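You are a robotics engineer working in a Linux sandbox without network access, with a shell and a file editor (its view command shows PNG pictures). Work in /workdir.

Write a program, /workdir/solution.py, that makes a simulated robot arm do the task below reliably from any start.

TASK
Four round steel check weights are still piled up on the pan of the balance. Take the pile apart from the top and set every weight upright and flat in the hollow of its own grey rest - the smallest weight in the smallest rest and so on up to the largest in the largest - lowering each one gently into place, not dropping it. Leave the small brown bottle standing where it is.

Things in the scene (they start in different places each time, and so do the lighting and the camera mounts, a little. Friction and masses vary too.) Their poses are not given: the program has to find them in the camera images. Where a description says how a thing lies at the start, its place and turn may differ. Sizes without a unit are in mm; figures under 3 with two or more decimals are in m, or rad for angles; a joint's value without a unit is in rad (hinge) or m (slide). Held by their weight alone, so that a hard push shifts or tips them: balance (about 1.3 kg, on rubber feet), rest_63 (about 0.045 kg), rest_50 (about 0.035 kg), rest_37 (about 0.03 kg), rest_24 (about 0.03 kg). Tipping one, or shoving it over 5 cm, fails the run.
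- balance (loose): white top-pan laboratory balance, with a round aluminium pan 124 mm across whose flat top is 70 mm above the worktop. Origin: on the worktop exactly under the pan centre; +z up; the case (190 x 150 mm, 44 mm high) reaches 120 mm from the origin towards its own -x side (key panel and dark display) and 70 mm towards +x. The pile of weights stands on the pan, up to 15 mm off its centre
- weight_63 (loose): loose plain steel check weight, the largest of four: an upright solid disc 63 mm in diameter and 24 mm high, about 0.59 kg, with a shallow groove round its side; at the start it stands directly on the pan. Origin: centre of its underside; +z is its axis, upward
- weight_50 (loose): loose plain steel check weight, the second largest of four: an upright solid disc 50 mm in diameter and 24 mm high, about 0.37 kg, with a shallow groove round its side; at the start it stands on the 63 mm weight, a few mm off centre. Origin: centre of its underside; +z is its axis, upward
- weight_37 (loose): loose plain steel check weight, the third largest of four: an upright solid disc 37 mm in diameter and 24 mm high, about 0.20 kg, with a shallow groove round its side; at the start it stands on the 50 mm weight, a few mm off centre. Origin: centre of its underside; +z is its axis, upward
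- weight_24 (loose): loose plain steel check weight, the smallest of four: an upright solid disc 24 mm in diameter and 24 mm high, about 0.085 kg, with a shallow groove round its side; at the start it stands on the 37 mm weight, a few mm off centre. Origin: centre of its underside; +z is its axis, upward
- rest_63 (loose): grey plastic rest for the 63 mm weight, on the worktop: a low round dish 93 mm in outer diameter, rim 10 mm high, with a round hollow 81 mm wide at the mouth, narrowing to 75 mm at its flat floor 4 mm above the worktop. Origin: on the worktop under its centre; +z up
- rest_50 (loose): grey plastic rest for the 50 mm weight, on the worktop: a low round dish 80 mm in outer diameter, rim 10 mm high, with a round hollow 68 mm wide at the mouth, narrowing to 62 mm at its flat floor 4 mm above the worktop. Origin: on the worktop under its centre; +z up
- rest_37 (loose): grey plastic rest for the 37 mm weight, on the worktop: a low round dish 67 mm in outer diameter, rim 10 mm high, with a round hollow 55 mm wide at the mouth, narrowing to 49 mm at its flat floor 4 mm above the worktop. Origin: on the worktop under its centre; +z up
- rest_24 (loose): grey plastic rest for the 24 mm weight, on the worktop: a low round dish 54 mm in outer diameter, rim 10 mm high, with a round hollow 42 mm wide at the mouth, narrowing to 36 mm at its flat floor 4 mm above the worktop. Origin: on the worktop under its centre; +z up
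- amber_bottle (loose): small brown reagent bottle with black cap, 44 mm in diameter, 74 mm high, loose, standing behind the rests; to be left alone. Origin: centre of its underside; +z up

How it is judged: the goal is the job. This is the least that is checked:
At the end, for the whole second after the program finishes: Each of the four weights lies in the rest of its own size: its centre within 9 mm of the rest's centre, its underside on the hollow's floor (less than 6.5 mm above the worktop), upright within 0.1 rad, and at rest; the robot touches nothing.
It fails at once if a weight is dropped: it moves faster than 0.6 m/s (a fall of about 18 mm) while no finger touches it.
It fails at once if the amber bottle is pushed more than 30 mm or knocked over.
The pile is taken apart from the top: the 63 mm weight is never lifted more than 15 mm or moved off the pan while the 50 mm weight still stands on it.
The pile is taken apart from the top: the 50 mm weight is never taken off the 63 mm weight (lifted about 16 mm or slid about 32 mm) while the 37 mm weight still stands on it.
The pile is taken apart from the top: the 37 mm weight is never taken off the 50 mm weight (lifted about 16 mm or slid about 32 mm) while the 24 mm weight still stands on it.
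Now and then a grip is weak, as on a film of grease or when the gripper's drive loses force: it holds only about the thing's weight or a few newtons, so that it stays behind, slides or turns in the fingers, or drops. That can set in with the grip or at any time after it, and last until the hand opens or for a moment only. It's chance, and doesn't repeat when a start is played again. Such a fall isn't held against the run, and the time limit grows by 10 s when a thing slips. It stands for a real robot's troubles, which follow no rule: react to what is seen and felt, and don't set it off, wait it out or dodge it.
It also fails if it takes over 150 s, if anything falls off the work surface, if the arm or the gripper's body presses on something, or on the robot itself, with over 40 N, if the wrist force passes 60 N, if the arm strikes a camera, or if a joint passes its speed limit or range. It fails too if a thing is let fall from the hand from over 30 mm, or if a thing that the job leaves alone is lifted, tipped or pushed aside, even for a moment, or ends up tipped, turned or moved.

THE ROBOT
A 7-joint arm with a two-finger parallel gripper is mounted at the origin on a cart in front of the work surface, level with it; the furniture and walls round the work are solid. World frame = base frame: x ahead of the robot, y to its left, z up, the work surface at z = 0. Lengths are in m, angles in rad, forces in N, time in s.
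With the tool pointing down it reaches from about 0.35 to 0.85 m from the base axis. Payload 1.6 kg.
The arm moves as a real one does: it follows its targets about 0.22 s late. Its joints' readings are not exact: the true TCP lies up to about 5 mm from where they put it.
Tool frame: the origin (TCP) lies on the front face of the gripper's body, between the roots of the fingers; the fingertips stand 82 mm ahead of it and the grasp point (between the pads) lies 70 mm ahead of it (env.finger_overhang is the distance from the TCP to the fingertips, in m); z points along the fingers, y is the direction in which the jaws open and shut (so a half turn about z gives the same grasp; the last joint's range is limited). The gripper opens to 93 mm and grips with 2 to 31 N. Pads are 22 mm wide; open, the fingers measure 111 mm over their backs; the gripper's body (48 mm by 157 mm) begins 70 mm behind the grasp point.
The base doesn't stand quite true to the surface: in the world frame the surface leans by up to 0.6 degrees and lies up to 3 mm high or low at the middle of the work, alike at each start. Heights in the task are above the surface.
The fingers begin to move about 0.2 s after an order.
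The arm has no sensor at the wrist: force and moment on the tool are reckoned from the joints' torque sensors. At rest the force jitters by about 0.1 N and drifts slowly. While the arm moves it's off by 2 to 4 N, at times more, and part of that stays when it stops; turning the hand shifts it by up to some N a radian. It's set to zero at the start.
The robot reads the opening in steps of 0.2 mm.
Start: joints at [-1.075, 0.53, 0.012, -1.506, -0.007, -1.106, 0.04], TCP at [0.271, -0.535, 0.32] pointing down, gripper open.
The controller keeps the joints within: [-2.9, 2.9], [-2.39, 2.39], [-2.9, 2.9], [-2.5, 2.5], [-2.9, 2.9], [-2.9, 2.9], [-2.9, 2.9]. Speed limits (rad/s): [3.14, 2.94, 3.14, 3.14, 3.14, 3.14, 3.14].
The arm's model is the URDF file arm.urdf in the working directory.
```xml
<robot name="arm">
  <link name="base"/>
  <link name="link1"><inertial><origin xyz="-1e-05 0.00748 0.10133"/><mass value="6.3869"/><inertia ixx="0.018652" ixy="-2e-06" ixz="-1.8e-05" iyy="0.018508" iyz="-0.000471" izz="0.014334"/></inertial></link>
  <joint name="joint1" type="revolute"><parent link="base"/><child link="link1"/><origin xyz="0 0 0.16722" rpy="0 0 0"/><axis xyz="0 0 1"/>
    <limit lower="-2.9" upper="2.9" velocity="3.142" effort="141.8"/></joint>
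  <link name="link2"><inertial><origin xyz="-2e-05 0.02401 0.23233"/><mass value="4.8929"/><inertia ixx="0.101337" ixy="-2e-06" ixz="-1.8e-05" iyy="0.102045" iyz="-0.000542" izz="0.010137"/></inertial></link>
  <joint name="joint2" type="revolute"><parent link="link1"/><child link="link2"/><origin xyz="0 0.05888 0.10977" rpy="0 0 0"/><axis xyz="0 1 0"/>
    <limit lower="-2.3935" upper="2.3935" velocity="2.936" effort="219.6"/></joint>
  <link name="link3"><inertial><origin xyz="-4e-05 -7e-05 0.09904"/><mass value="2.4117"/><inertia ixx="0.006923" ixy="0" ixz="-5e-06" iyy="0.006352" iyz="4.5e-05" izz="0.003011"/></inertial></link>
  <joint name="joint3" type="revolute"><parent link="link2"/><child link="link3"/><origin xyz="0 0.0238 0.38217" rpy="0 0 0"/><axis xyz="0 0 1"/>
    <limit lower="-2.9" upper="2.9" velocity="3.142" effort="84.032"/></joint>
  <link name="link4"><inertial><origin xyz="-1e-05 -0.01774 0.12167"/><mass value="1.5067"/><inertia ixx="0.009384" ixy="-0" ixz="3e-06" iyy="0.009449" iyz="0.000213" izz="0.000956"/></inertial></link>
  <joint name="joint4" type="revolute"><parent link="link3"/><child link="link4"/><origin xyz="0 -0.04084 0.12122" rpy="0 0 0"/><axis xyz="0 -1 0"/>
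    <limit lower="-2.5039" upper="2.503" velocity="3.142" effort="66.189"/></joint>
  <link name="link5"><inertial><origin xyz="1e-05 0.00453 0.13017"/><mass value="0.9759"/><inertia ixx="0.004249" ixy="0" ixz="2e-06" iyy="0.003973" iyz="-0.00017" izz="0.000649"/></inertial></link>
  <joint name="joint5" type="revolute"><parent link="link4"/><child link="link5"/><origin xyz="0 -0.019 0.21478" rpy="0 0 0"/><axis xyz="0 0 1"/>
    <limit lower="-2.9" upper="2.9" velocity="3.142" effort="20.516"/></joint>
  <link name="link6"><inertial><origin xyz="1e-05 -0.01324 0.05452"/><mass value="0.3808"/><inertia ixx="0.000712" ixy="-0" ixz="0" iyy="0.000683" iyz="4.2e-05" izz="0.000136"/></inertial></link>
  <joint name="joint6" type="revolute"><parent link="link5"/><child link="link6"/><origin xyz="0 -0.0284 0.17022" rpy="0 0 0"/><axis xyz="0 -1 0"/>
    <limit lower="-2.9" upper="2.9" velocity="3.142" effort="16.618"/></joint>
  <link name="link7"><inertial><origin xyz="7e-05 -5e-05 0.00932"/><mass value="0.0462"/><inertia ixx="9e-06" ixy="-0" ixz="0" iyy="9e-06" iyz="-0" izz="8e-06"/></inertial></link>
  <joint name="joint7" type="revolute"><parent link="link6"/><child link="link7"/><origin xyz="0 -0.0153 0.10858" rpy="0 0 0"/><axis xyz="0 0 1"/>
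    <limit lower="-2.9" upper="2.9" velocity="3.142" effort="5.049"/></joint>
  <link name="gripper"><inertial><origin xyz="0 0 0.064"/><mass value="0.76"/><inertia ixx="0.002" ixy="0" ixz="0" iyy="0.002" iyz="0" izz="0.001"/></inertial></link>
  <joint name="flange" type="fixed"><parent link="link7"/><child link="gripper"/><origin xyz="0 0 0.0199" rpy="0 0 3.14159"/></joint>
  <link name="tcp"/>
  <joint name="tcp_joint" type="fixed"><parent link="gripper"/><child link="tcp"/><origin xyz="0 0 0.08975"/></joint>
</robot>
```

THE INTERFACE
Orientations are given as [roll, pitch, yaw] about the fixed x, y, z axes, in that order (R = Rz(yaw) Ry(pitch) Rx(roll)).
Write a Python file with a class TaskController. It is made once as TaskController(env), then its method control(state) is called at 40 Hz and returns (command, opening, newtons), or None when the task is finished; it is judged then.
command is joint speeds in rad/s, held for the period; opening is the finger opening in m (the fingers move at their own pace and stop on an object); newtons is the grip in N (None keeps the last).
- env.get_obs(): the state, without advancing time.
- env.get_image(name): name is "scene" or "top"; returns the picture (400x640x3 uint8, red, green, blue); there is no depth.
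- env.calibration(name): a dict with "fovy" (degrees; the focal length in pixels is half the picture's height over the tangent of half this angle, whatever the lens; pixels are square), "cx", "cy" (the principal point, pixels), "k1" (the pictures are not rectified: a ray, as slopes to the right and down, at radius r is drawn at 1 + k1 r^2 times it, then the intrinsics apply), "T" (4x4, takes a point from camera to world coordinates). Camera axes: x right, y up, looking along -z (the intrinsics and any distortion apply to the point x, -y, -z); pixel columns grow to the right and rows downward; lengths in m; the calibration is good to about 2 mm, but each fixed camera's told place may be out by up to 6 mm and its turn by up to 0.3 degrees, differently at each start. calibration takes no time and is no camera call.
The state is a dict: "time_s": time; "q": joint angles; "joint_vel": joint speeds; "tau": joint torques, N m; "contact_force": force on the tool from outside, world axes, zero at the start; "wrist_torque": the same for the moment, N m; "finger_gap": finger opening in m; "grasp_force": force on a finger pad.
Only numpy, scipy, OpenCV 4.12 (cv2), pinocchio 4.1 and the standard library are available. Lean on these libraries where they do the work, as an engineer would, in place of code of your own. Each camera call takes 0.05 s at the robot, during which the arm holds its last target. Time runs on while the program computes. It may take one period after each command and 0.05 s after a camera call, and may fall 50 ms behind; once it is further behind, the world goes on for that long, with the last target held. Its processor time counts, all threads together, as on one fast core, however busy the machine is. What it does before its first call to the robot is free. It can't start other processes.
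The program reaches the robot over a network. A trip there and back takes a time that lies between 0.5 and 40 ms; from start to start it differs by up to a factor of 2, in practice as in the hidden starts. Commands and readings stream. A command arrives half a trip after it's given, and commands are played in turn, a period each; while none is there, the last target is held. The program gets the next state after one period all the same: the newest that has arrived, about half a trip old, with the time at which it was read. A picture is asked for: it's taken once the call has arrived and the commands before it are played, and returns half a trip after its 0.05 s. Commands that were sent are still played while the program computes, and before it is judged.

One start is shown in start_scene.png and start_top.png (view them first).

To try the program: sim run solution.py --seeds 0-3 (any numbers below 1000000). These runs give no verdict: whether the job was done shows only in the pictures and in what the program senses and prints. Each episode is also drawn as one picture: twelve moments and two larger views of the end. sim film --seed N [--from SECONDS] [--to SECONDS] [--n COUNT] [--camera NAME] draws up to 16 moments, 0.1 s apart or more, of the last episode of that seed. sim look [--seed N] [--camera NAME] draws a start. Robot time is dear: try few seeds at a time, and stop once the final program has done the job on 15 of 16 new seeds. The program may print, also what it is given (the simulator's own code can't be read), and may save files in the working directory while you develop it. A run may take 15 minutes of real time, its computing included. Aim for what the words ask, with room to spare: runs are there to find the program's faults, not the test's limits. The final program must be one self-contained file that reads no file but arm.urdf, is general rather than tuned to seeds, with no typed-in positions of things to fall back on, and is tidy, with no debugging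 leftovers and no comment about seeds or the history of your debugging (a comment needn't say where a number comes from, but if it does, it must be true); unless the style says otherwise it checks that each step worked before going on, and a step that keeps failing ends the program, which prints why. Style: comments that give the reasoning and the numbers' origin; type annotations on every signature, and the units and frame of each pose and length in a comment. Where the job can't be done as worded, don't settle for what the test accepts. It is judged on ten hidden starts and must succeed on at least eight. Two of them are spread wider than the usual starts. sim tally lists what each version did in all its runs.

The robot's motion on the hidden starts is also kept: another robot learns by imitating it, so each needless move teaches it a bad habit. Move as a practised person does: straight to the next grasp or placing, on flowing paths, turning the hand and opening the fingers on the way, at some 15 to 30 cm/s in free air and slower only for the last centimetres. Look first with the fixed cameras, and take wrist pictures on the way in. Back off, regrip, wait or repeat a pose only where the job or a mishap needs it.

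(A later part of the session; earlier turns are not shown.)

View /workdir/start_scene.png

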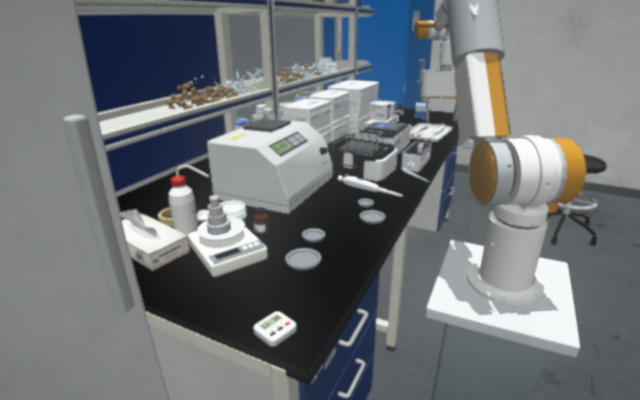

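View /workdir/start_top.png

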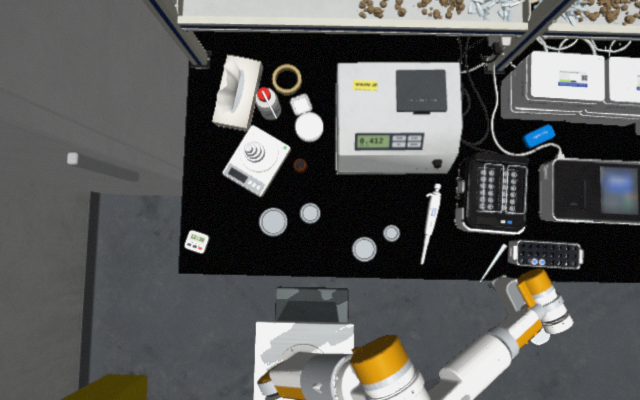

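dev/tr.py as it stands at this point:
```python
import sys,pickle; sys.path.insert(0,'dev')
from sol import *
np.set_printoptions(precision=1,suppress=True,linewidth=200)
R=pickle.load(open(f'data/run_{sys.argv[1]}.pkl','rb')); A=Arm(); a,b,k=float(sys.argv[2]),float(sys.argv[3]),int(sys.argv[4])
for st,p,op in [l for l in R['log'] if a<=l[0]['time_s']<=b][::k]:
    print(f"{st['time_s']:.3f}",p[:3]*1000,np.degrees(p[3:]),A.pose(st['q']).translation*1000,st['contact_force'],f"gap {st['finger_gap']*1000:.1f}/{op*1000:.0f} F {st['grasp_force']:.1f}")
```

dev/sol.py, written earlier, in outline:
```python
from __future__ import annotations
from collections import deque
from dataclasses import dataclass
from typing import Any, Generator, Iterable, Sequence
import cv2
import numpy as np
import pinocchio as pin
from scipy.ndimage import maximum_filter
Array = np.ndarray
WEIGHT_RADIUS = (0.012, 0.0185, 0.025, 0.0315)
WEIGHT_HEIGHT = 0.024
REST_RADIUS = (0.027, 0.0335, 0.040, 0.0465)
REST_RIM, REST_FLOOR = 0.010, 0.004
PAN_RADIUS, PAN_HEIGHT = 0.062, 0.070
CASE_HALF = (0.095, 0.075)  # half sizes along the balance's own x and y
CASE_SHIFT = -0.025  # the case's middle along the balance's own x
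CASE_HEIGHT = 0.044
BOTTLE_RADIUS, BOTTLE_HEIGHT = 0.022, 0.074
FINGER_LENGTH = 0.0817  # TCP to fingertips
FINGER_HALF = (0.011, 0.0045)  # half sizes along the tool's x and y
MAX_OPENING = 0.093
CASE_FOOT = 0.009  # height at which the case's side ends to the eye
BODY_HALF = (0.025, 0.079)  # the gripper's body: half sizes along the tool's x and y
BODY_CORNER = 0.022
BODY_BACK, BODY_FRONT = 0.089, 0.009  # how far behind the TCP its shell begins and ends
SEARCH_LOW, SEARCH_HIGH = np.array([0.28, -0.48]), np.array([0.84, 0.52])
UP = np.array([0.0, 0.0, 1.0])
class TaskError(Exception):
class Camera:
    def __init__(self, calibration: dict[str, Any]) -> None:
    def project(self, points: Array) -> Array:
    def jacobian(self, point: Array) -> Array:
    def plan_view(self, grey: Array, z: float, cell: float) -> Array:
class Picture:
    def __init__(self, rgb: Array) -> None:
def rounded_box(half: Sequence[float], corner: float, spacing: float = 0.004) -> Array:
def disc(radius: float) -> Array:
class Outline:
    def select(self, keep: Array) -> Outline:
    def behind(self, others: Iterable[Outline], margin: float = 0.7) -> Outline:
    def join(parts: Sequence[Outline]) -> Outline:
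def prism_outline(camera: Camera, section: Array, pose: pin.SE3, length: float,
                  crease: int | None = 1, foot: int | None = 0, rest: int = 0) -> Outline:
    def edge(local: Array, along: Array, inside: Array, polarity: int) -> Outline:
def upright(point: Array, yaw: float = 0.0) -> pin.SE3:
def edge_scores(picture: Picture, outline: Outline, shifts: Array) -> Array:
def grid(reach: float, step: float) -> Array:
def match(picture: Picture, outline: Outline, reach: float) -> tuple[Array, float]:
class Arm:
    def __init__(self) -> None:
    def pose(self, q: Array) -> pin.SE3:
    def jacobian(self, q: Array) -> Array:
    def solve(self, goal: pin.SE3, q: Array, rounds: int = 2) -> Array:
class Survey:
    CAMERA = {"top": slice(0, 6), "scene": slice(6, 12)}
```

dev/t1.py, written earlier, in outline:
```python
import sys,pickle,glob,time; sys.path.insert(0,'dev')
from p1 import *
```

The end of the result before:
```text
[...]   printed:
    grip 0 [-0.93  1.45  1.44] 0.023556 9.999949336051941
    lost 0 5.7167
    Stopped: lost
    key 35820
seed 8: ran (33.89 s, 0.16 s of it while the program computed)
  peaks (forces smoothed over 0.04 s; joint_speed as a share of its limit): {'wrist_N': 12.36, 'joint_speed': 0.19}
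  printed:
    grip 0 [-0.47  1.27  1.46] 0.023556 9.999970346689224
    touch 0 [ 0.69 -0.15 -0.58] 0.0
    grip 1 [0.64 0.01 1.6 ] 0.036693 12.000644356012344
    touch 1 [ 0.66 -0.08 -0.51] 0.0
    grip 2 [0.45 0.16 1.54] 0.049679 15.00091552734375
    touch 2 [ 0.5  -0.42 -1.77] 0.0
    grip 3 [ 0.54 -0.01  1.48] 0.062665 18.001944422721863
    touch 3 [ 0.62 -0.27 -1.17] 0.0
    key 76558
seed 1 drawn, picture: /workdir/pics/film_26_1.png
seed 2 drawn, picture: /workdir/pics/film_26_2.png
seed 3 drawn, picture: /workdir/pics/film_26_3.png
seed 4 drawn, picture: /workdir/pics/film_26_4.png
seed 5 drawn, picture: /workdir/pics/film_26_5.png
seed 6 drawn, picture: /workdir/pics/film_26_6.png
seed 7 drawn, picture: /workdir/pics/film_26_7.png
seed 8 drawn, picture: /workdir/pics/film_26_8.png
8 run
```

```bash
cd /workdir; python3 dev/tr.py 65277 19.2 20.8 2; python3 dev/tr.py 35820 4.8 6.2 2; sim film --seed 5 --from 17.5 --to 19.1 --n 4 --camera top
```

View /workdir/pics/film_26_5.png

View /workdir/pics/film_26_6.png

View /workdir/pics/film_26_7.png

```text
19.200 [508.6 110.1  78.6] [0. 0.] [511.9 103.8 100.3] [-3.4  0.3  0.9] gap 83.1/83 F 0.0
19.250 [508.6 110.1  75.9] [0. 0.] [511.2 106.1  96.3] [-3.5  0.3  0.7] gap 83.1/83 F 0.0
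19.300 [508.6 110.1  74.6] [0. 0.] [510.3 107.3  91.6] [-3.4  0.3  1.2] gap 83.1/83 F 0.0
19.350 [508.6 110.1  74.4] [0. 0.] [509.6 107.9  86.9] [-3.9 -0.1  0.9] gap 83.1/83 F 0.0
19.400 [508.6 110.1  74.4] [0. 0.] [509.1 108.2  82.8] [-3.9 -0.3  0.9] gap 83.1/83 F 0.0
19.450 [508.6 110.1  74.4] [0. 0.] [508.7 108.4  79.5] [-3.8 -0.6  0.9] gap 83.1/83 F 0.0
19.500 [508.6 110.1  74.4] [0. 0.] [508.6 108.6  77.3] [-4.1 -0.6  0.7] gap 83.1/83 F 0.0
19.550 [508.6 110.1  74.4] [0. 0.] [508.7 108.9  76.2] [-3.9 -0.7  0.7] gap 83.1/0 F 0.0
19.600 [508.6 110.1  74.4] [0. 0.] [508.9 109.1  75.7] [-4.  -1.   0.8] gap 83.1/0 F 0.0
19.650 [508.6 110.1  74.4] [0. 0.] [509.2 109.3  75.6] [-4.1 -1.   1. ] gap 83.1/0 F 0.0
19.700 [508.6 110.1  74.4] [0. 0.] [509.3 109.6  75.6] [-4.  -1.1  0.9] gap 83.1/0 F 0.0
19.750 [508.6 110.1  74.4] [0. 0.] [509.4 109.7  75.5] [-4.  -1.   1.2] gap 81.8/0 F 0.0
19.925 [508.6 110.1  74.8] [0. 0.] [509.4 110.1  75.4] [-4.  -1.4  2.2] gap 62.7/0 F 18.0
19.975 [508.6 110.1  76.5] [0. 0.] [509.4 110.1  75.4] [-4.2 -1.5  2.4] gap 62.7/0 F 18.0
20.025 [508.6 110.1  80.1] [0. 0.] [509.4 110.1  75.4] [-4.1 -1.6  2.6] gap 62.7/0 F 18.0
20.075 [508.6 110.1  84.4] [0. 0.] [509.4 110.1  75.4] [-4.  -1.8  2.1] gap 62.7/0 F 18.0
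20.125 [508.5 109.8  89.1] [0. 0.] [509.1 110.1  75.5] [-3.4 -1.  -1.1] gap 62.7/0 F 18.0
20.175 [508.  108.5  94.2] [0. 0.] [508.2 110.2  76.3] [-3.2 -0.5 -1.1] gap 62.5/0 F 18.0
20.225 [506.8 105.4  97.7] [0. 0.] [507.3 110.2  78.2] [-3.8 -0.9 -1.4] gap 62.5/0 F 18.0
20.275 [504.8  99.9  99. ] [0. 0.] [506.9 110.2  81.4] [-4.7 -0.3 -1.6] gap 62.5/0 F 18.0
20.325 [501.8  91.9  99.1] [0. 0.] [507.2 110.1  85.6] [-4.8  0.1 -1.4] gap 62.2/0 F 18.0
20.375 [499.9  87.1  99.1] [0. 0.] [507.8 109.1  90.3] [-6.5  2.7 20.3] gap 53.8/0 F 11.0
20.425 [499.9  87.1  99.1] [0. 0.] [508.3 106.8  94.5] [-5.3  0.3  2. ] gap 24.2/0 F 0.0
20.475 [499.9  87.1  99.1] [0. 0.] [507.6 102.7  97.4] [-4.6  0.   1.4] gap 8.5/0 F 0.0
20.525 [499.9  87.1  99.1] [0. 0.] [505.6  97.8  99. ] [-5.3 -1.3  1.1] gap 2.9/0 F 0.0
20.575 [499.9  87.1  99.1] [0. 0.] [503.5  93.5  99.6] [-4.8 -2.1  1.5] gap 1.1/0 F 0.0
20.625 [499.9  87.1  99.1] [0. 0.] [502.1  90.5  99.8] [-4.9 -2.2  0.9] gap 0.5/0 F 0.0
20.675 [499.9  87.1  99.1] [0. 0.] [501.3  88.9  99.7] [-4.9 -1.4  0.6] gap 0.5/0 F 0.0
20.725 [499.9  87.1  99.1] [0. 0.] [500.9  88.   99.5] [-4.7 -1.3  0.4] gap 0.5/0 F 0.0
20.775 [499.9  87.1  99.1] [0. 0.] [500.8  87.5  99.3] [-4.5 -1.2  0.5] gap 0.5/0 F 0.0
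4.800 [577.8 303.  146.3] [0. 0.] [578.9 303.  151.2] [-2.3  1.3  1.4] gap 43.9/44 F 0.0
4.850 [577.8 303.  146.3] [0. 0.] [578.4 302.9 149.4] [-1.8  1.7  1.4] gap 43.9/0 F 0.0
4.900 [577.8 303.  146.3] [0. 0.] [578.3 303.  148.3] [-2.   1.5  1.5] gap 43.9/0 F 0.0
4.950 [577.8 303.  146.3] [0. 0.] [578.2 303.  147.8] [-1.8  1.5  1.4] gap 43.9/0 F 0.0
5.000 [577.8 303.  146.3] [0. 0.] [578.1 303.  147.5] [-1.9  1.4  1.7] gap 43.9/0 F 0.0
5.050 [577.8 303.  146.3] [0. 0.] [577.9 302.9 147.3] [-1.9  1.3  1.8] gap 43.9/0 F 0.0
5.100 [577.8 303.  146.3] [0. 0.] [577.7 302.8 147.1] [-2.   1.6  1.7] gap 39.1/0 F 0.0
5.267 [577.8 303.  146.7] [0. 0.] [578.  302.9 147.1] [-2.1  1.3  2.2] gap 23.6/0 F 10.0
5.317 [577.8 303.  148.5] [0. 0.] [578.1 303.  147.1] [-2.2  1.2  2. ] gap 23.6/0 F 10.0
5.367 [577.8 303.  152. ] [0. 0.] [578.2 303.  147.1] [-2.2  1.2  1.6] gap 23.7/0 F 7.5
5.417 [577.8 303.  156.4] [0. 0.] [578.2 303.2 147.1] [-1.9  1.4  1.2] gap 23.9/0 F 3.6
5.467 [577.8 302.6 161.2] [0. 0.] [578.1 303.1 147.5] [-1.9  1.7  0.9] gap 23.9/0 F 3.3
5.517 [577.8 301.2 166.1] [0. 0.] [577.8 303.  148.5] [-2.   1.7  0.4] gap 23.9/0 F 3.3
5.567 [577.7 297.9 169.3] [0. 0.] [577.7 302.9 150.6] [-2.5  2.   0.1] gap 23.9/0 F 3.3
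5.617 [577.6 291.9 170.1] [0. 0.] [577.8 302.8 153.8] [-2.6  1.5 -0. ] gap 23.7/0 F 3.3
5.667 [577.4 283.3 170.1] [0. 0.] [578.  302.4 158. ] [-1.8  1.1 -0.1] gap 23.6/0 F 3.3
5.717 [577.3 278.  170.1] [0. 0.] [578.2 301.6 162.3] [-2.   1.4  0.8] gap 13.6/0 F 0.0
5.767 [577.3 278.  170.1] [0. 0.] [578.5 299.5 166. ] [-1.9  2.4  1.3] gap 4.7/0 F 0.0
5.817 [577.3 278.  170.1] [0. 0.] [578.8 295.4 168.7] [-1.5  2.3  1. ] gap 1.7/0 F 0.0
5.867 [577.3 278.  170.1] [0. 0.] [578.6 289.9 170.3] [-1.5  1.9  0.5] gap 0.6/0 F 0.0
5.917 [577.3 278.  170.1] [0. 0.] [578.2 284.9 171. ] [-1.8  2.   1. ] gap 0.5/0 F 0.0
5.967 [577.3 278.  170.1] [0. 0.] [578.1 281.6 171.3] [-2.2  1.3  0.7] gap 0.5/0 F 0.0
6.017 [577.3 278.  170.1] [0. 0.] [578.1 280.  171.3] [-2.   1.3  0.9] gap 0.5/0 F 0.0
6.067 [577.3 278.  170.1] [0. 0.] [578.  279.3 171.1] [-2.1  1.6  0.7] gap 0.5/0 F 0.0
6.117 [577.3 278.  170.1] [0. 0.] [577.9 279.  170.9] [-2.2  1.6  0.8] gap 0.5/0 F 0.0
6.167 [577.3 278.  170.1] [0. 0.] [577.9 278.8 170.9] [-2.1  1.8  0.6] gap 0.5/0 F 0.0
picture: /workdir/pics/part_0_5.png
```

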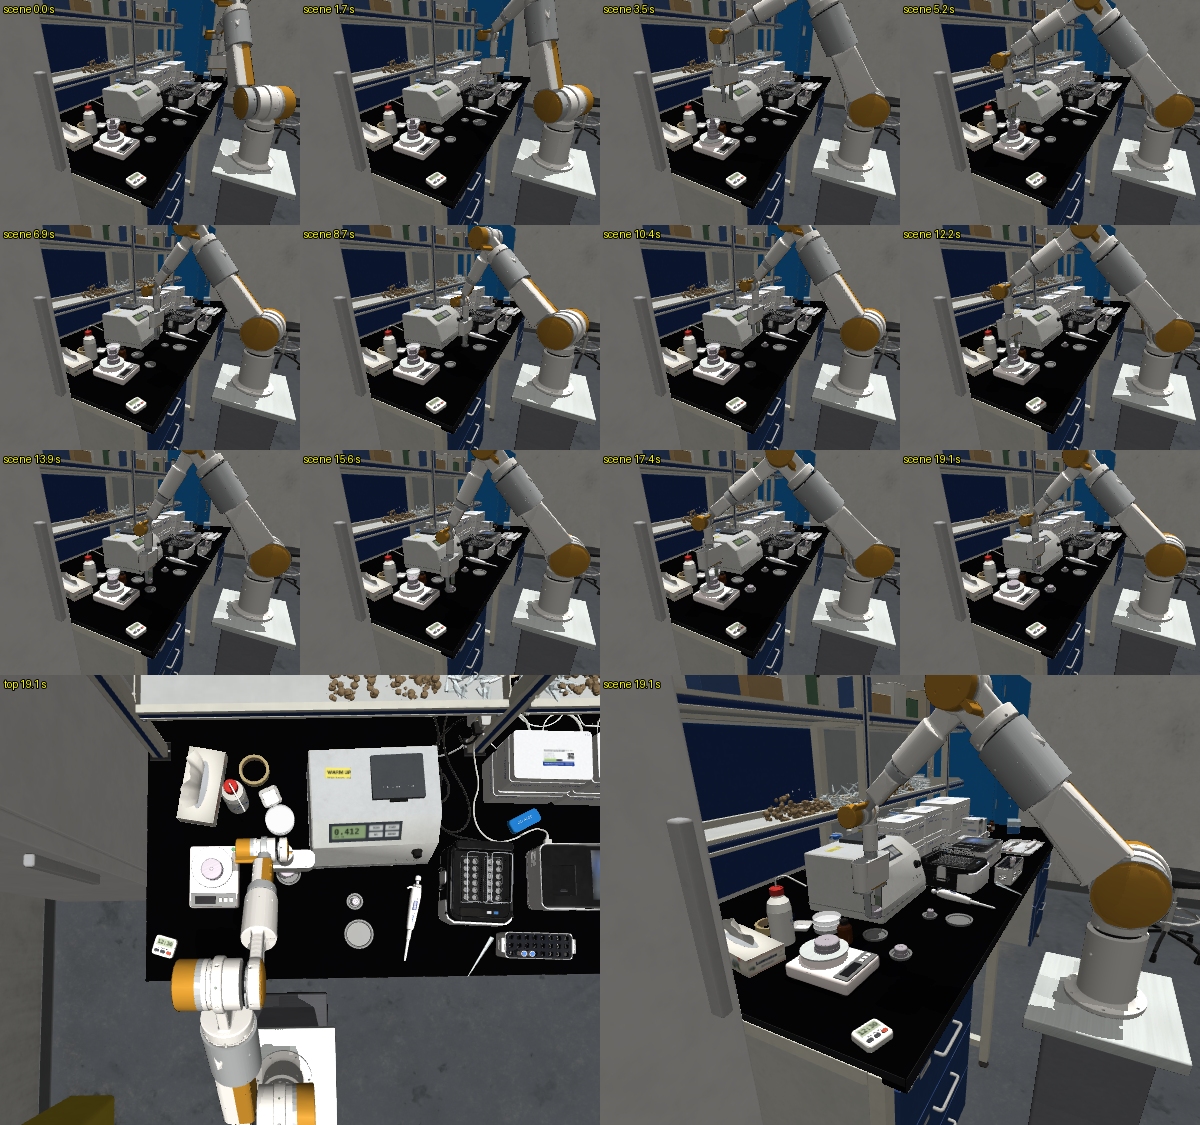

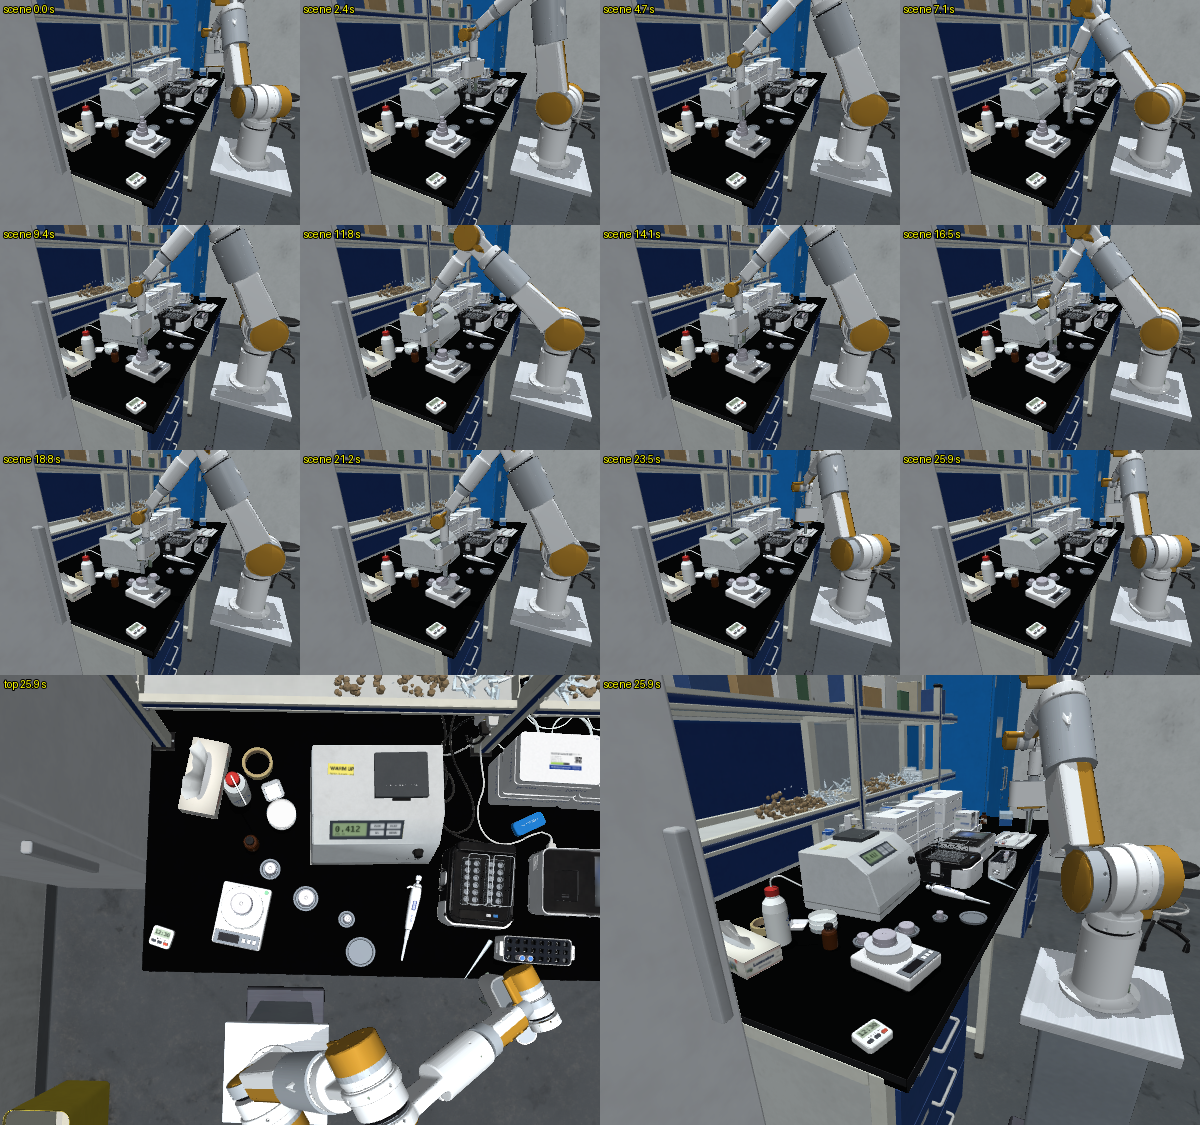

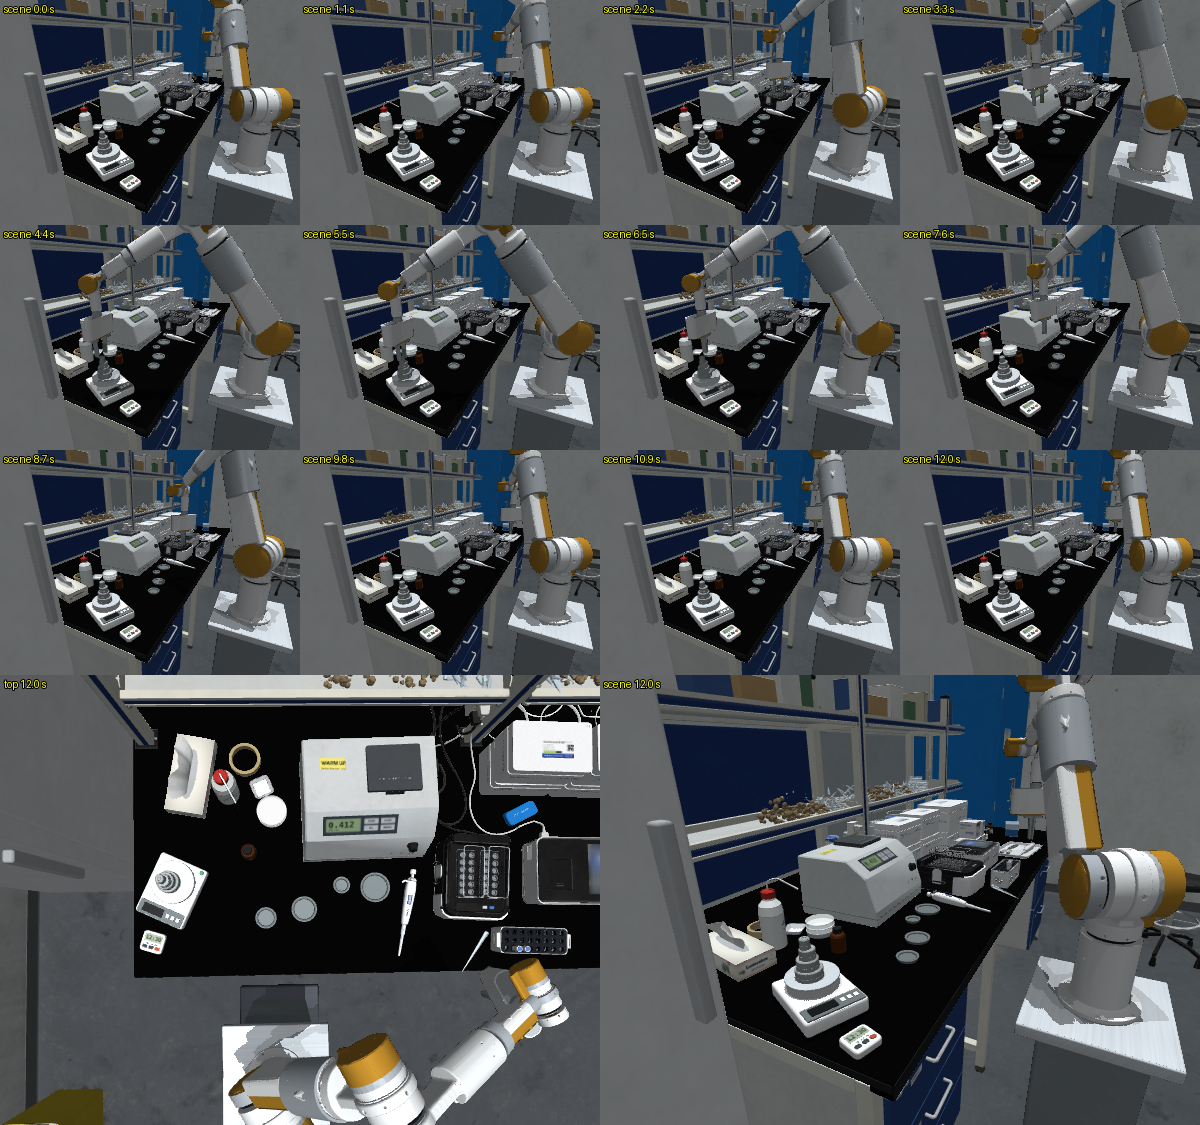

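```bash
cd /workdir; cat > dev/t5.py <<'E'
import sys,pickle,glob; sys.path.insert(0,'dev')
from sol import *
np.set_printoptions(precision=2,suppress=True,linewidth=200)
# exposure timing + accuracy of early estimates vs. a static-only calibration
for f in sorted(glob.glob('data/run_*')):
    R=pickle.load(open(f,'rb')); S=R['shots']
    if len(S)<14: continue
    sv=Survey(Arm(),R['cal']); sc=Scene(sv); sc.first_look({s[0]:Picture(s[1]) for s in S[:2]})
    res=[]
    for n,im,b,st in S[4:]:
        if np.abs(st['joint_vel']).max()<.05 and sv.arm.pose(st['q']).translation[2]<.2:
            sv.last=None; ok=sc.see_hand(n,Picture(im),st['q'],st['joint_vel'],st['finger_gap']); res.append(f"{n[0]}{sv.last[1] if sv.last else -1:.1f}")
    o=[]
    for n,im,b,st in S[2:4]:
        ol,p=sc.hand_outline(n,sv.hand(st['q']),st['finger_gap']); s,_=match(Picture(im),ol,9)
        v=sv.cameras[n].jacobian(p)@sv.arm.jacobian(st['q'])[:3]@st['joint_vel']
        age=-s@v/(v@v); o.append((n,round(age*1000),round(float(np.linalg.norm(v))),(s+age*v).round(1).tolist(),round((st['time_s']-b['time_s'])*1000)))
    print(f[-9:-4],o,' '.join(res),sv.state[19:22]*1000)
L=[]
for f in sorted(glob.glob('data/start_*')):
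    D=pickle.load(open(f,'rb')); v=Camera(D['top'][0]).plan_view(Picture(D['top'][1][0]).grey,0,.002)
    L.append(v[::-1,::-1]); print(np.median(v),v[185:195,60:160].mean(),end=' | ')
cv2.imwrite('m_top.png',np.vstack([np.hstack(L[i:i+4]) for i in range(0,16,4)]))
E
python3 dev/t5.py; python3 - <<'E'
import pickle,numpy as np,sys
sys.path.insert(0,'/workdir/dev')
import os; os.chdir('/workdir')
from sol import *
A=Arm(); R=pickle.load(open('data/run_44525.pkl','rb')); L=R['log']
for k in range(1,len(L)):
    if L[k][2]>0 and L[k-1][2]==0:
        print(); 
        for st,p,op in L[k-36:k+8:2]: print(f"({A.pose(st['q']).translation[2]*1000:.1f} {st['contact_force'][2]:.1f} {st['grasp_force']:.0f})",end='')
E
```

View /workdir/m_top.png

```text
22488 [('top', 52, 114, [-0.3, 0.5], 58), ('scene', 50, 23, [0.0, 0.0], 58)] t0.9 s2.6 t0.2 s1.1 s1.1 t0.3 s0.0 s0.8 t0.1 s0.2 t0.2 s1.1 t0.1 s0.0 t0.1 s0.0 [-2.05 -2.88 -5.21]
24547 [('top', 61, 114, [-0.4, 1.0], 67), ('scene', 62, 121, [0.6, 0.2], 67)] t0.9 s2.8 t0.8 s2.4 t0.8 s1.8 t6.7 s2.1 t0.6 s2.8 s1.0 t1.0 s1.1 t0.5 s0.3 [-2.09 -1.05 -5.82]
36755 [('top', 54, 111, [-0.2, 0.4], 67), ('scene', 61, 24, [-0.2, -0.0], 67)] t16.9 s4.6 t0.2 s0.3 s0.0 t0.2 s1.3 s1.3 t0.2 s0.1 s0.1 t0.5 s1.4 t0.2 s0.1 [-1.93  0.38 -6.71]
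44525 [('top', 45, 114, [-1.0, 2.5], 58), ('scene', 87, 25, [0.6, 0.1], 67)] t4.5 s18.2 t24.0 s15.6 s17.0 t27.9 s11.6 s7.3 t17.5 s6.8 s1.9 t11.1 s0.9 t2.8 s0.1 [-2.26 -0.16 -6.91]
65277 [('top', 60, 112, [-0.4, 1.1], 67), ('scene', 64, 25, [0.2, 0.1], 58)] s5.1 t1.0 s1.0 s1.4 t1.4 s0.1 s0.4 t0.0 s1.3 s0.5 t1.7 s1.1 [-2.82  0.57 -5.37]
76558 [('top', 63, 112, [-0.1, 0.3], 67), ('scene', 60, 25, [-0.1, -0.0], 58)] s4.2 t0.0 s0.5 s0.8 t0.0 s2.3 t0.8 s0.3 t0.1 s1.4 t0.1 s0.2 t1.4 s0.1 t0.6 s5.0 [-1.2   0.91 -7.94]
84049 [('top', 70, 112, [0.1, -0.2], 58), ('scene', 61, 24, [-0.1, -0.0], 58)] t0.7 s3.9 t0.7 s1.4 t0.8 s0.5 t0.7 s2.4 s0.9 t0.0 s3.8 s0.0 t0.0 s1.0 t0.4 s0.8 [-1.87 -1.2  -6.87]
9.96875 131.36078 | 11.433594 140.64423 | 9.517578 113.93533 | 11.3125 142.29918 | 10.121094 139.34543 | 9.144531 132.34671 | 39.18701 127.43417 | 9.169434 120.91299 | 9.1328125 97.23627 | 10.0546875 138.31569 | 35.339844 151.64899 | 9.981934 121.859085 | 9.074219 118.68655 | 39.410156 131.93925 | 9.961426 162.21486 | 39.796387 129.07304 | 
(22.6 -1.0 10)(20.4 -1.4 10)(18.3 -1.3 10)(16.6 -1.6 10)(15.4 -1.5 10)(14.5 -1.3 10)(13.9 -1.1 10)(13.5 -1.1 10)(13.2 -1.1 10)(12.8 -1.2 10)(12.4 -1.2 10)(12.0 -1.3 10)(11.6 -1.3 10)(11.3 -1.2 10)(10.9 -1.1 10)(10.5 -1.3 10)(10.2 -1.2 10)(9.9 -1.3 10)(9.6 3.5 10)(9.5 9.7 10)(9.5 9.7 10)(9.6 -0.3 0)
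(34.5 -1.7 12)(30.3 -2.3 12)(26.8 -2.0 12)(24.0 -1.8 12)(21.5 -2.0 12)(19.3 -1.7 12)(17.2 -1.6 12)(15.4 -1.5 12)(14.0 -1.3 12)(13.0 -1.2 12)(12.3 -1.3 12)(11.9 -1.1 12)(11.5 -1.1 12)(11.2 -1.1 12)(10.9 -1.3 12)(10.5 -1.2 12)(10.1 -1.2 12)(9.7 -1.2 12)(9.4 3.6 12)(9.3 8.2 12)(9.3 8.7 12)(9.4 0.8 0)
(77.9 -3.1 15)(69.0 -3.5 15)(60.4 -2.8 15)(52.4 -2.5 15)(45.3 -2.9 15)(39.2 -4.1 15)(34.2 -4.5 15)(30.1 -4.0 15)(26.9 -4.2 15)(24.2 -3.6 15)(21.8 -3.3 15)(19.6 -3.3 15)(17.6 -3.4 15)(15.9 -3.7 15)(14.6 -3.6 15)(13.8 -3.2 15)(13.2 -3.3 15)(12.8 -2.3 15)(12.6 2.8 15)(12.4 3.0 15)(12.3 3.0 15)(12.4 0.4 0)
(21.3 -4.9 18)(19.3 -5.0 18)(17.6 -4.4 18)(16.4 -4.2 18)(15.5 -4.0 18)(15.0 -3.8 18)(14.5 -3.7 18)(14.2 -3.6 18)(13.8 -3.4 18)(13.4 -3.2 18)(13.0 -3.3 18)(12.6 -3.7 18)(12.3 -3.4 18)(11.9 -3.6 18)(11.5 -3.3 18)(11.2 -3.6 18)(10.9 -3.8 18)(10.6 -3.7 18)(10.3 2.6 18)(10.2 4.7 18)(10.1 7.1 18)(10.2 1.4 0)
[ WARN:0@1.664] global loadsave.cpp:1063 imwrite_ Unsupported depth image for selected encoder is fallbacked to CV_8U.
```

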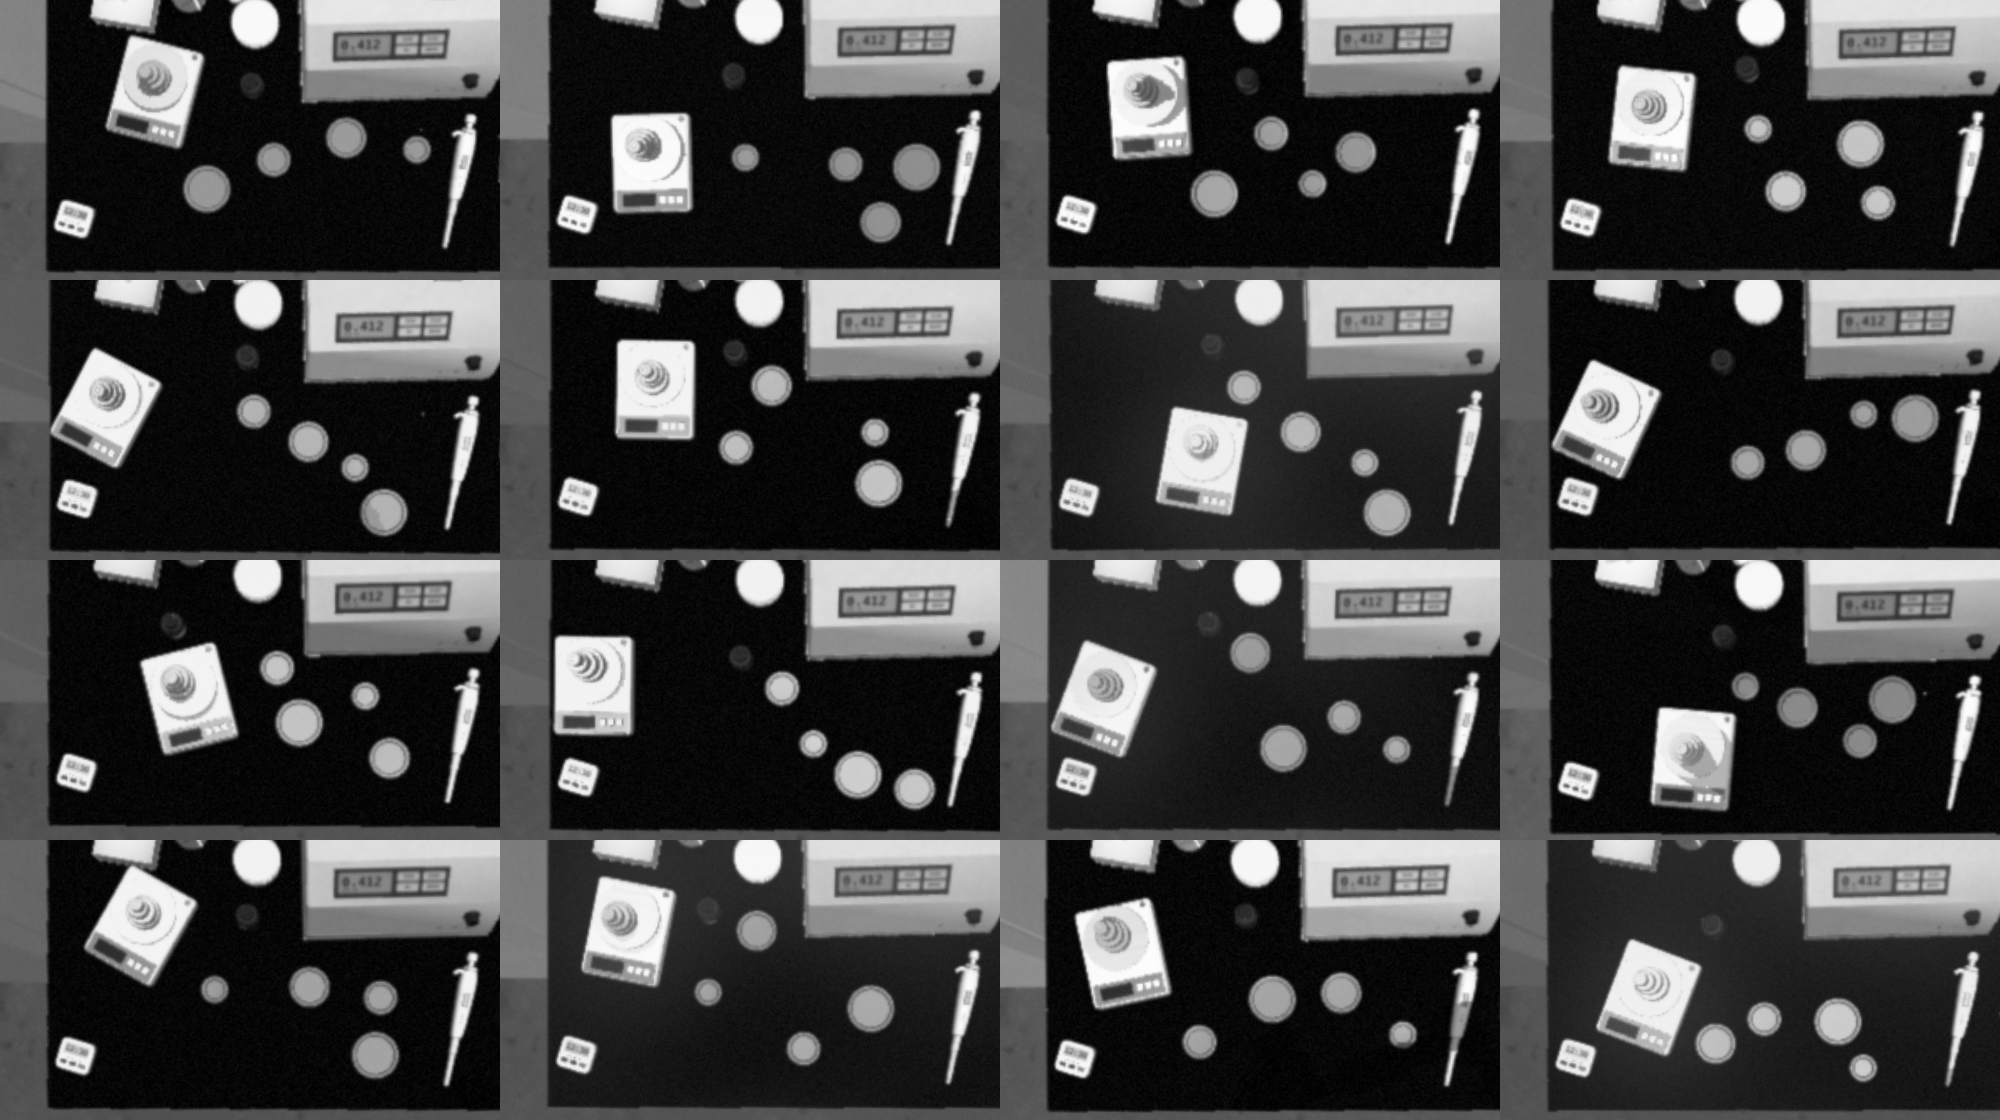

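```bash
cd /workdir; cat > dev/t6.py <<'E'
import sys,pickle,glob; sys.path.insert(0,'dev')
from sol import *
from t1 import draw
np.set_printoptions(precision=1,suppress=True,linewidth=200)
for f in sorted(glob.glob('data/run_*')):
    R=pickle.load(open(f,'rb')); S=R['shots']
    if len(S)<14: continue
    sv=Survey(Arm(),R['cal']); sc=Scene(sv); sc.first_look({s[0]:Picture(s[1]) for s in S[:2]})
    res=[];L=[];hist=[]
    qs=[s[3]['q'] for s in S[4:20:2]]
    def err():
        return np.array([sv.hand(q).translation-sv.point((WEIGHT_NAMES,REST_NAMES)[k%2][k//2],(PILE_LEVEL[k//2],.004)[k%2]+.01) for k,q in enumerate(qs[:7])])*1000
    for k,(n,im,b,st) in enumerate(S[2:20]):
        q=st['q']-.06*st['joint_vel']
        if n=='top' and k%4==2: continue
        sv.last=None; ok=sc.see_hand(n,Picture(im),q,st['joint_vel'],st['finger_gap']); res.append(f"{n[0]}{sv.last[0] if sv.last else -1}{sc.dbg[0]:.1f}")
        hist.append(err())
        ol,p=sc.hand_outline(n,sv.hand(q),st['finger_gap']); L.append(draw(im,[ol],sv.cameras[n].project(p),50 if n=='scene' else 25))
    print(f[-9:-4],' '.join(res)); print('  after2-final: pile',(hist[1]-hist[-1])[0],'rest0',(hist[2]-hist[-1])[1],' z',hist[-1][:,2],np.round(sv.state[12:19]*1000,1))
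    if '44525' in f: cv2.imwrite('m_top.png',np.vstack([np.hstack(L[i:i+4]) for i in range(0,12,4)]))
E
python3 dev/t6.py
```

View /workdir/m_top.png

```text
22488 t[-1.9  0.2]7.8 s[ 0.2 -1.6]4.1 s[ 0.  -0.4]3.9 t[-0.2  0.2]7.0 s[-0.4  0.4]4.1 s[ 0.2 -0.5]3.4 t[0.2 0.1]10.0 s[-0.1  0.1]3.5 s[ 0.2 -0.4]3.5 t[0.  0.1]9.6 s[-0.3  0.1]3.7 s[-0.1 -0.4]3.5 t[-0.2  0.2]9.3 s[-0.2  0. ]3.7
  after2-final: pile [-0.4  0.2 -1.3] rest0 [-0.2 -0.5  0.3]  z [1.7 0.1 1.9 0.5 1.8 0.5 1.6] [-0.3 -2.8 -0.2  0.6  0.2 -0.2  0.4]
24547 t[1.5 0.6]10.3 s[ 0.6 -2.3]3.3 s[-0.2 -1.8]2.1 t[-0.1 -0.1]9.9 s[-0.2  0.2]2.9 s[-0.4 -0.3]2.5 t[-0.3  0.4]9.0 s[0.1 0.6]3.0 s[ 0.2 -0.4]2.5 t[0.2 0.1]10.1 s[0.5 0.5]2.6 s[ 0.1 -0.2]2.8 t[ 0.4 -0.2]6.2 s[-0.4  0.2]3.0
  after2-final: pile [-1.2  1.1 -2.8] rest0 [-0.2 -0.3  0.6]  z [ 3.1  2.2  1.4  0.   1.3 -0.6  1.5] [-2.  -3.3 -2.3  0.7 -0.6 -0.5  0.1]
36755 t[ 1.5 -1. ]9.3 s[ 0.5 -2.1]3.7 s[ 0.2 -0.1]2.9 t[-0.1 -0.1]9.4 s[0.3 0.1]2.8 s[0.2 0. ]3.1 t[ 0.3 -0.1]10.1 s[ 0.5 -0.1]3.1 s[-0.3 -0.5]3.4 t[0.1 0.2]10.3 s[-0.1  0.1]3.4 s[0.2 0.1]3.3 t[-0.1 -0.2]9.9 s[ 0.4 -0.4]3.2
  after2-final: pile [ 0.4  0.2 -0.3] rest0 [ 0.4  0.4 -0.3]  z [ 0.8 -0.3  1.3 -0.8  0.9 -0.6  1. ] [-1.  -2.4 -1.3  1.7 -1.   0.  -0.4]
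44525 t[-1.3  0.8]8.6 s[ 1.3 -2.8]3.4 s[-0.3 -0.2]2.9 t[-0.4  0.6]9.8 s[0.1 0.2]3.4 s[-0.2 -0.2]3.1 t[ 0.1 -0.1]9.0 s[-0.6 -0.2]2.5 s[-0.1 -0.2]3.2 t[0.2 0.2]9.9 s[-0.2  0. ]2.9 s[0.1 0.2]2.9 t[-0.3  0.3]9.8 s[0.  0.4]2.8
  after2-final: pile [-1.   0.1 -0. ] rest0 [ 1.  -1.   0.4]  z [ 0.7 -2.6  1.2 -0.7  1.2  1.   1.2] [-1.7 -3.  -1.6  0.2  0.1 -0.5  0.4]
65277 t[ 0.2 -0.4]9.2 s[-0.2 -2.2]3.2 s[-0.1 -0.6]2.2 t[-0.1 -0.4]9.2 s[0.1 0.5]3.7 s[-0.7  0. ]2.2 t[-0.4 -0.3]7.7 s[0.2 0.1]2.7 s[ 0.1 -0.4]2.2 t[ 0.1 -0.1]8.9 s[-0.5 -0.3]3.2 s[0.2 0.2]2.6 t[-0.2 -0.5]5.1 s[ 0.1 -0.5]2.6
  after2-final: pile [-0.7 -0.7 -1.2] rest0 [-0.9 -0.7  0.2]  z [ 1.5  0.2  1.1  0.8  0.4 -0.4  0.8] [-0.2 -3.3 -0.8  2.  -0.9 -0.4 -0.3]
76558 t[ 1.3 -0.8]7.8 s[ 0.2 -2.5]3.9 s[-0.2 -0.2]3.6 t[-0.1  0.1]8.3 s[0.  0.4]3.4 s[-0.2 -0.3]3.5 t[0.  0.1]8.9 s[-0.2 -0.6]2.7 s[-0.2 -0.2]3.5 t[0.2 0.2]9.9 s[ 0.6 -0.1]2.9 s[0.2 0. ]3.4 t[-0.6 -0.2]5.8 s[-0.1  0.2]2.6
  after2-final: pile [-0.5 -0.2 -0.7] rest0 [ 0.2 -0.2 -0.1]  z [ 1.3 -0.7  1.4 -0.2  1.  -1.7  1. ] [-1.7 -3.2 -1.6  1.9 -0.9  0.  -0.2]
84049 t[ 1.1 -0.6]6.6 s[-0.9 -1.7]4.6 s[-0.2 -0.3]3.9 t[-0.5  0.8]6.9 s[0.2 0.8]3.7 s[-0.1 -0.2]4.0 t[-0.2 -0.2]7.2 s[-0.7 -0.3]2.5 s[-0.3 -0.1]3.8 t[-0.1  0.1]7.5 s[-0.2  0.8]3.2 s[ 0.1 -0.1]3.6 t[-0.2  0.3]7.3 s[ 0.2 -0.4]3.4
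  after2-final: pile [ 0.2 -1.  -0.6] rest0 [ 1.1 -2.   0.7]  z [ 1.  -0.6  0.9 -0.3  0.6 -0.9  0.7] [-1.6 -2.4 -1.3  0.7 -0.2  0.1  0.2]
```

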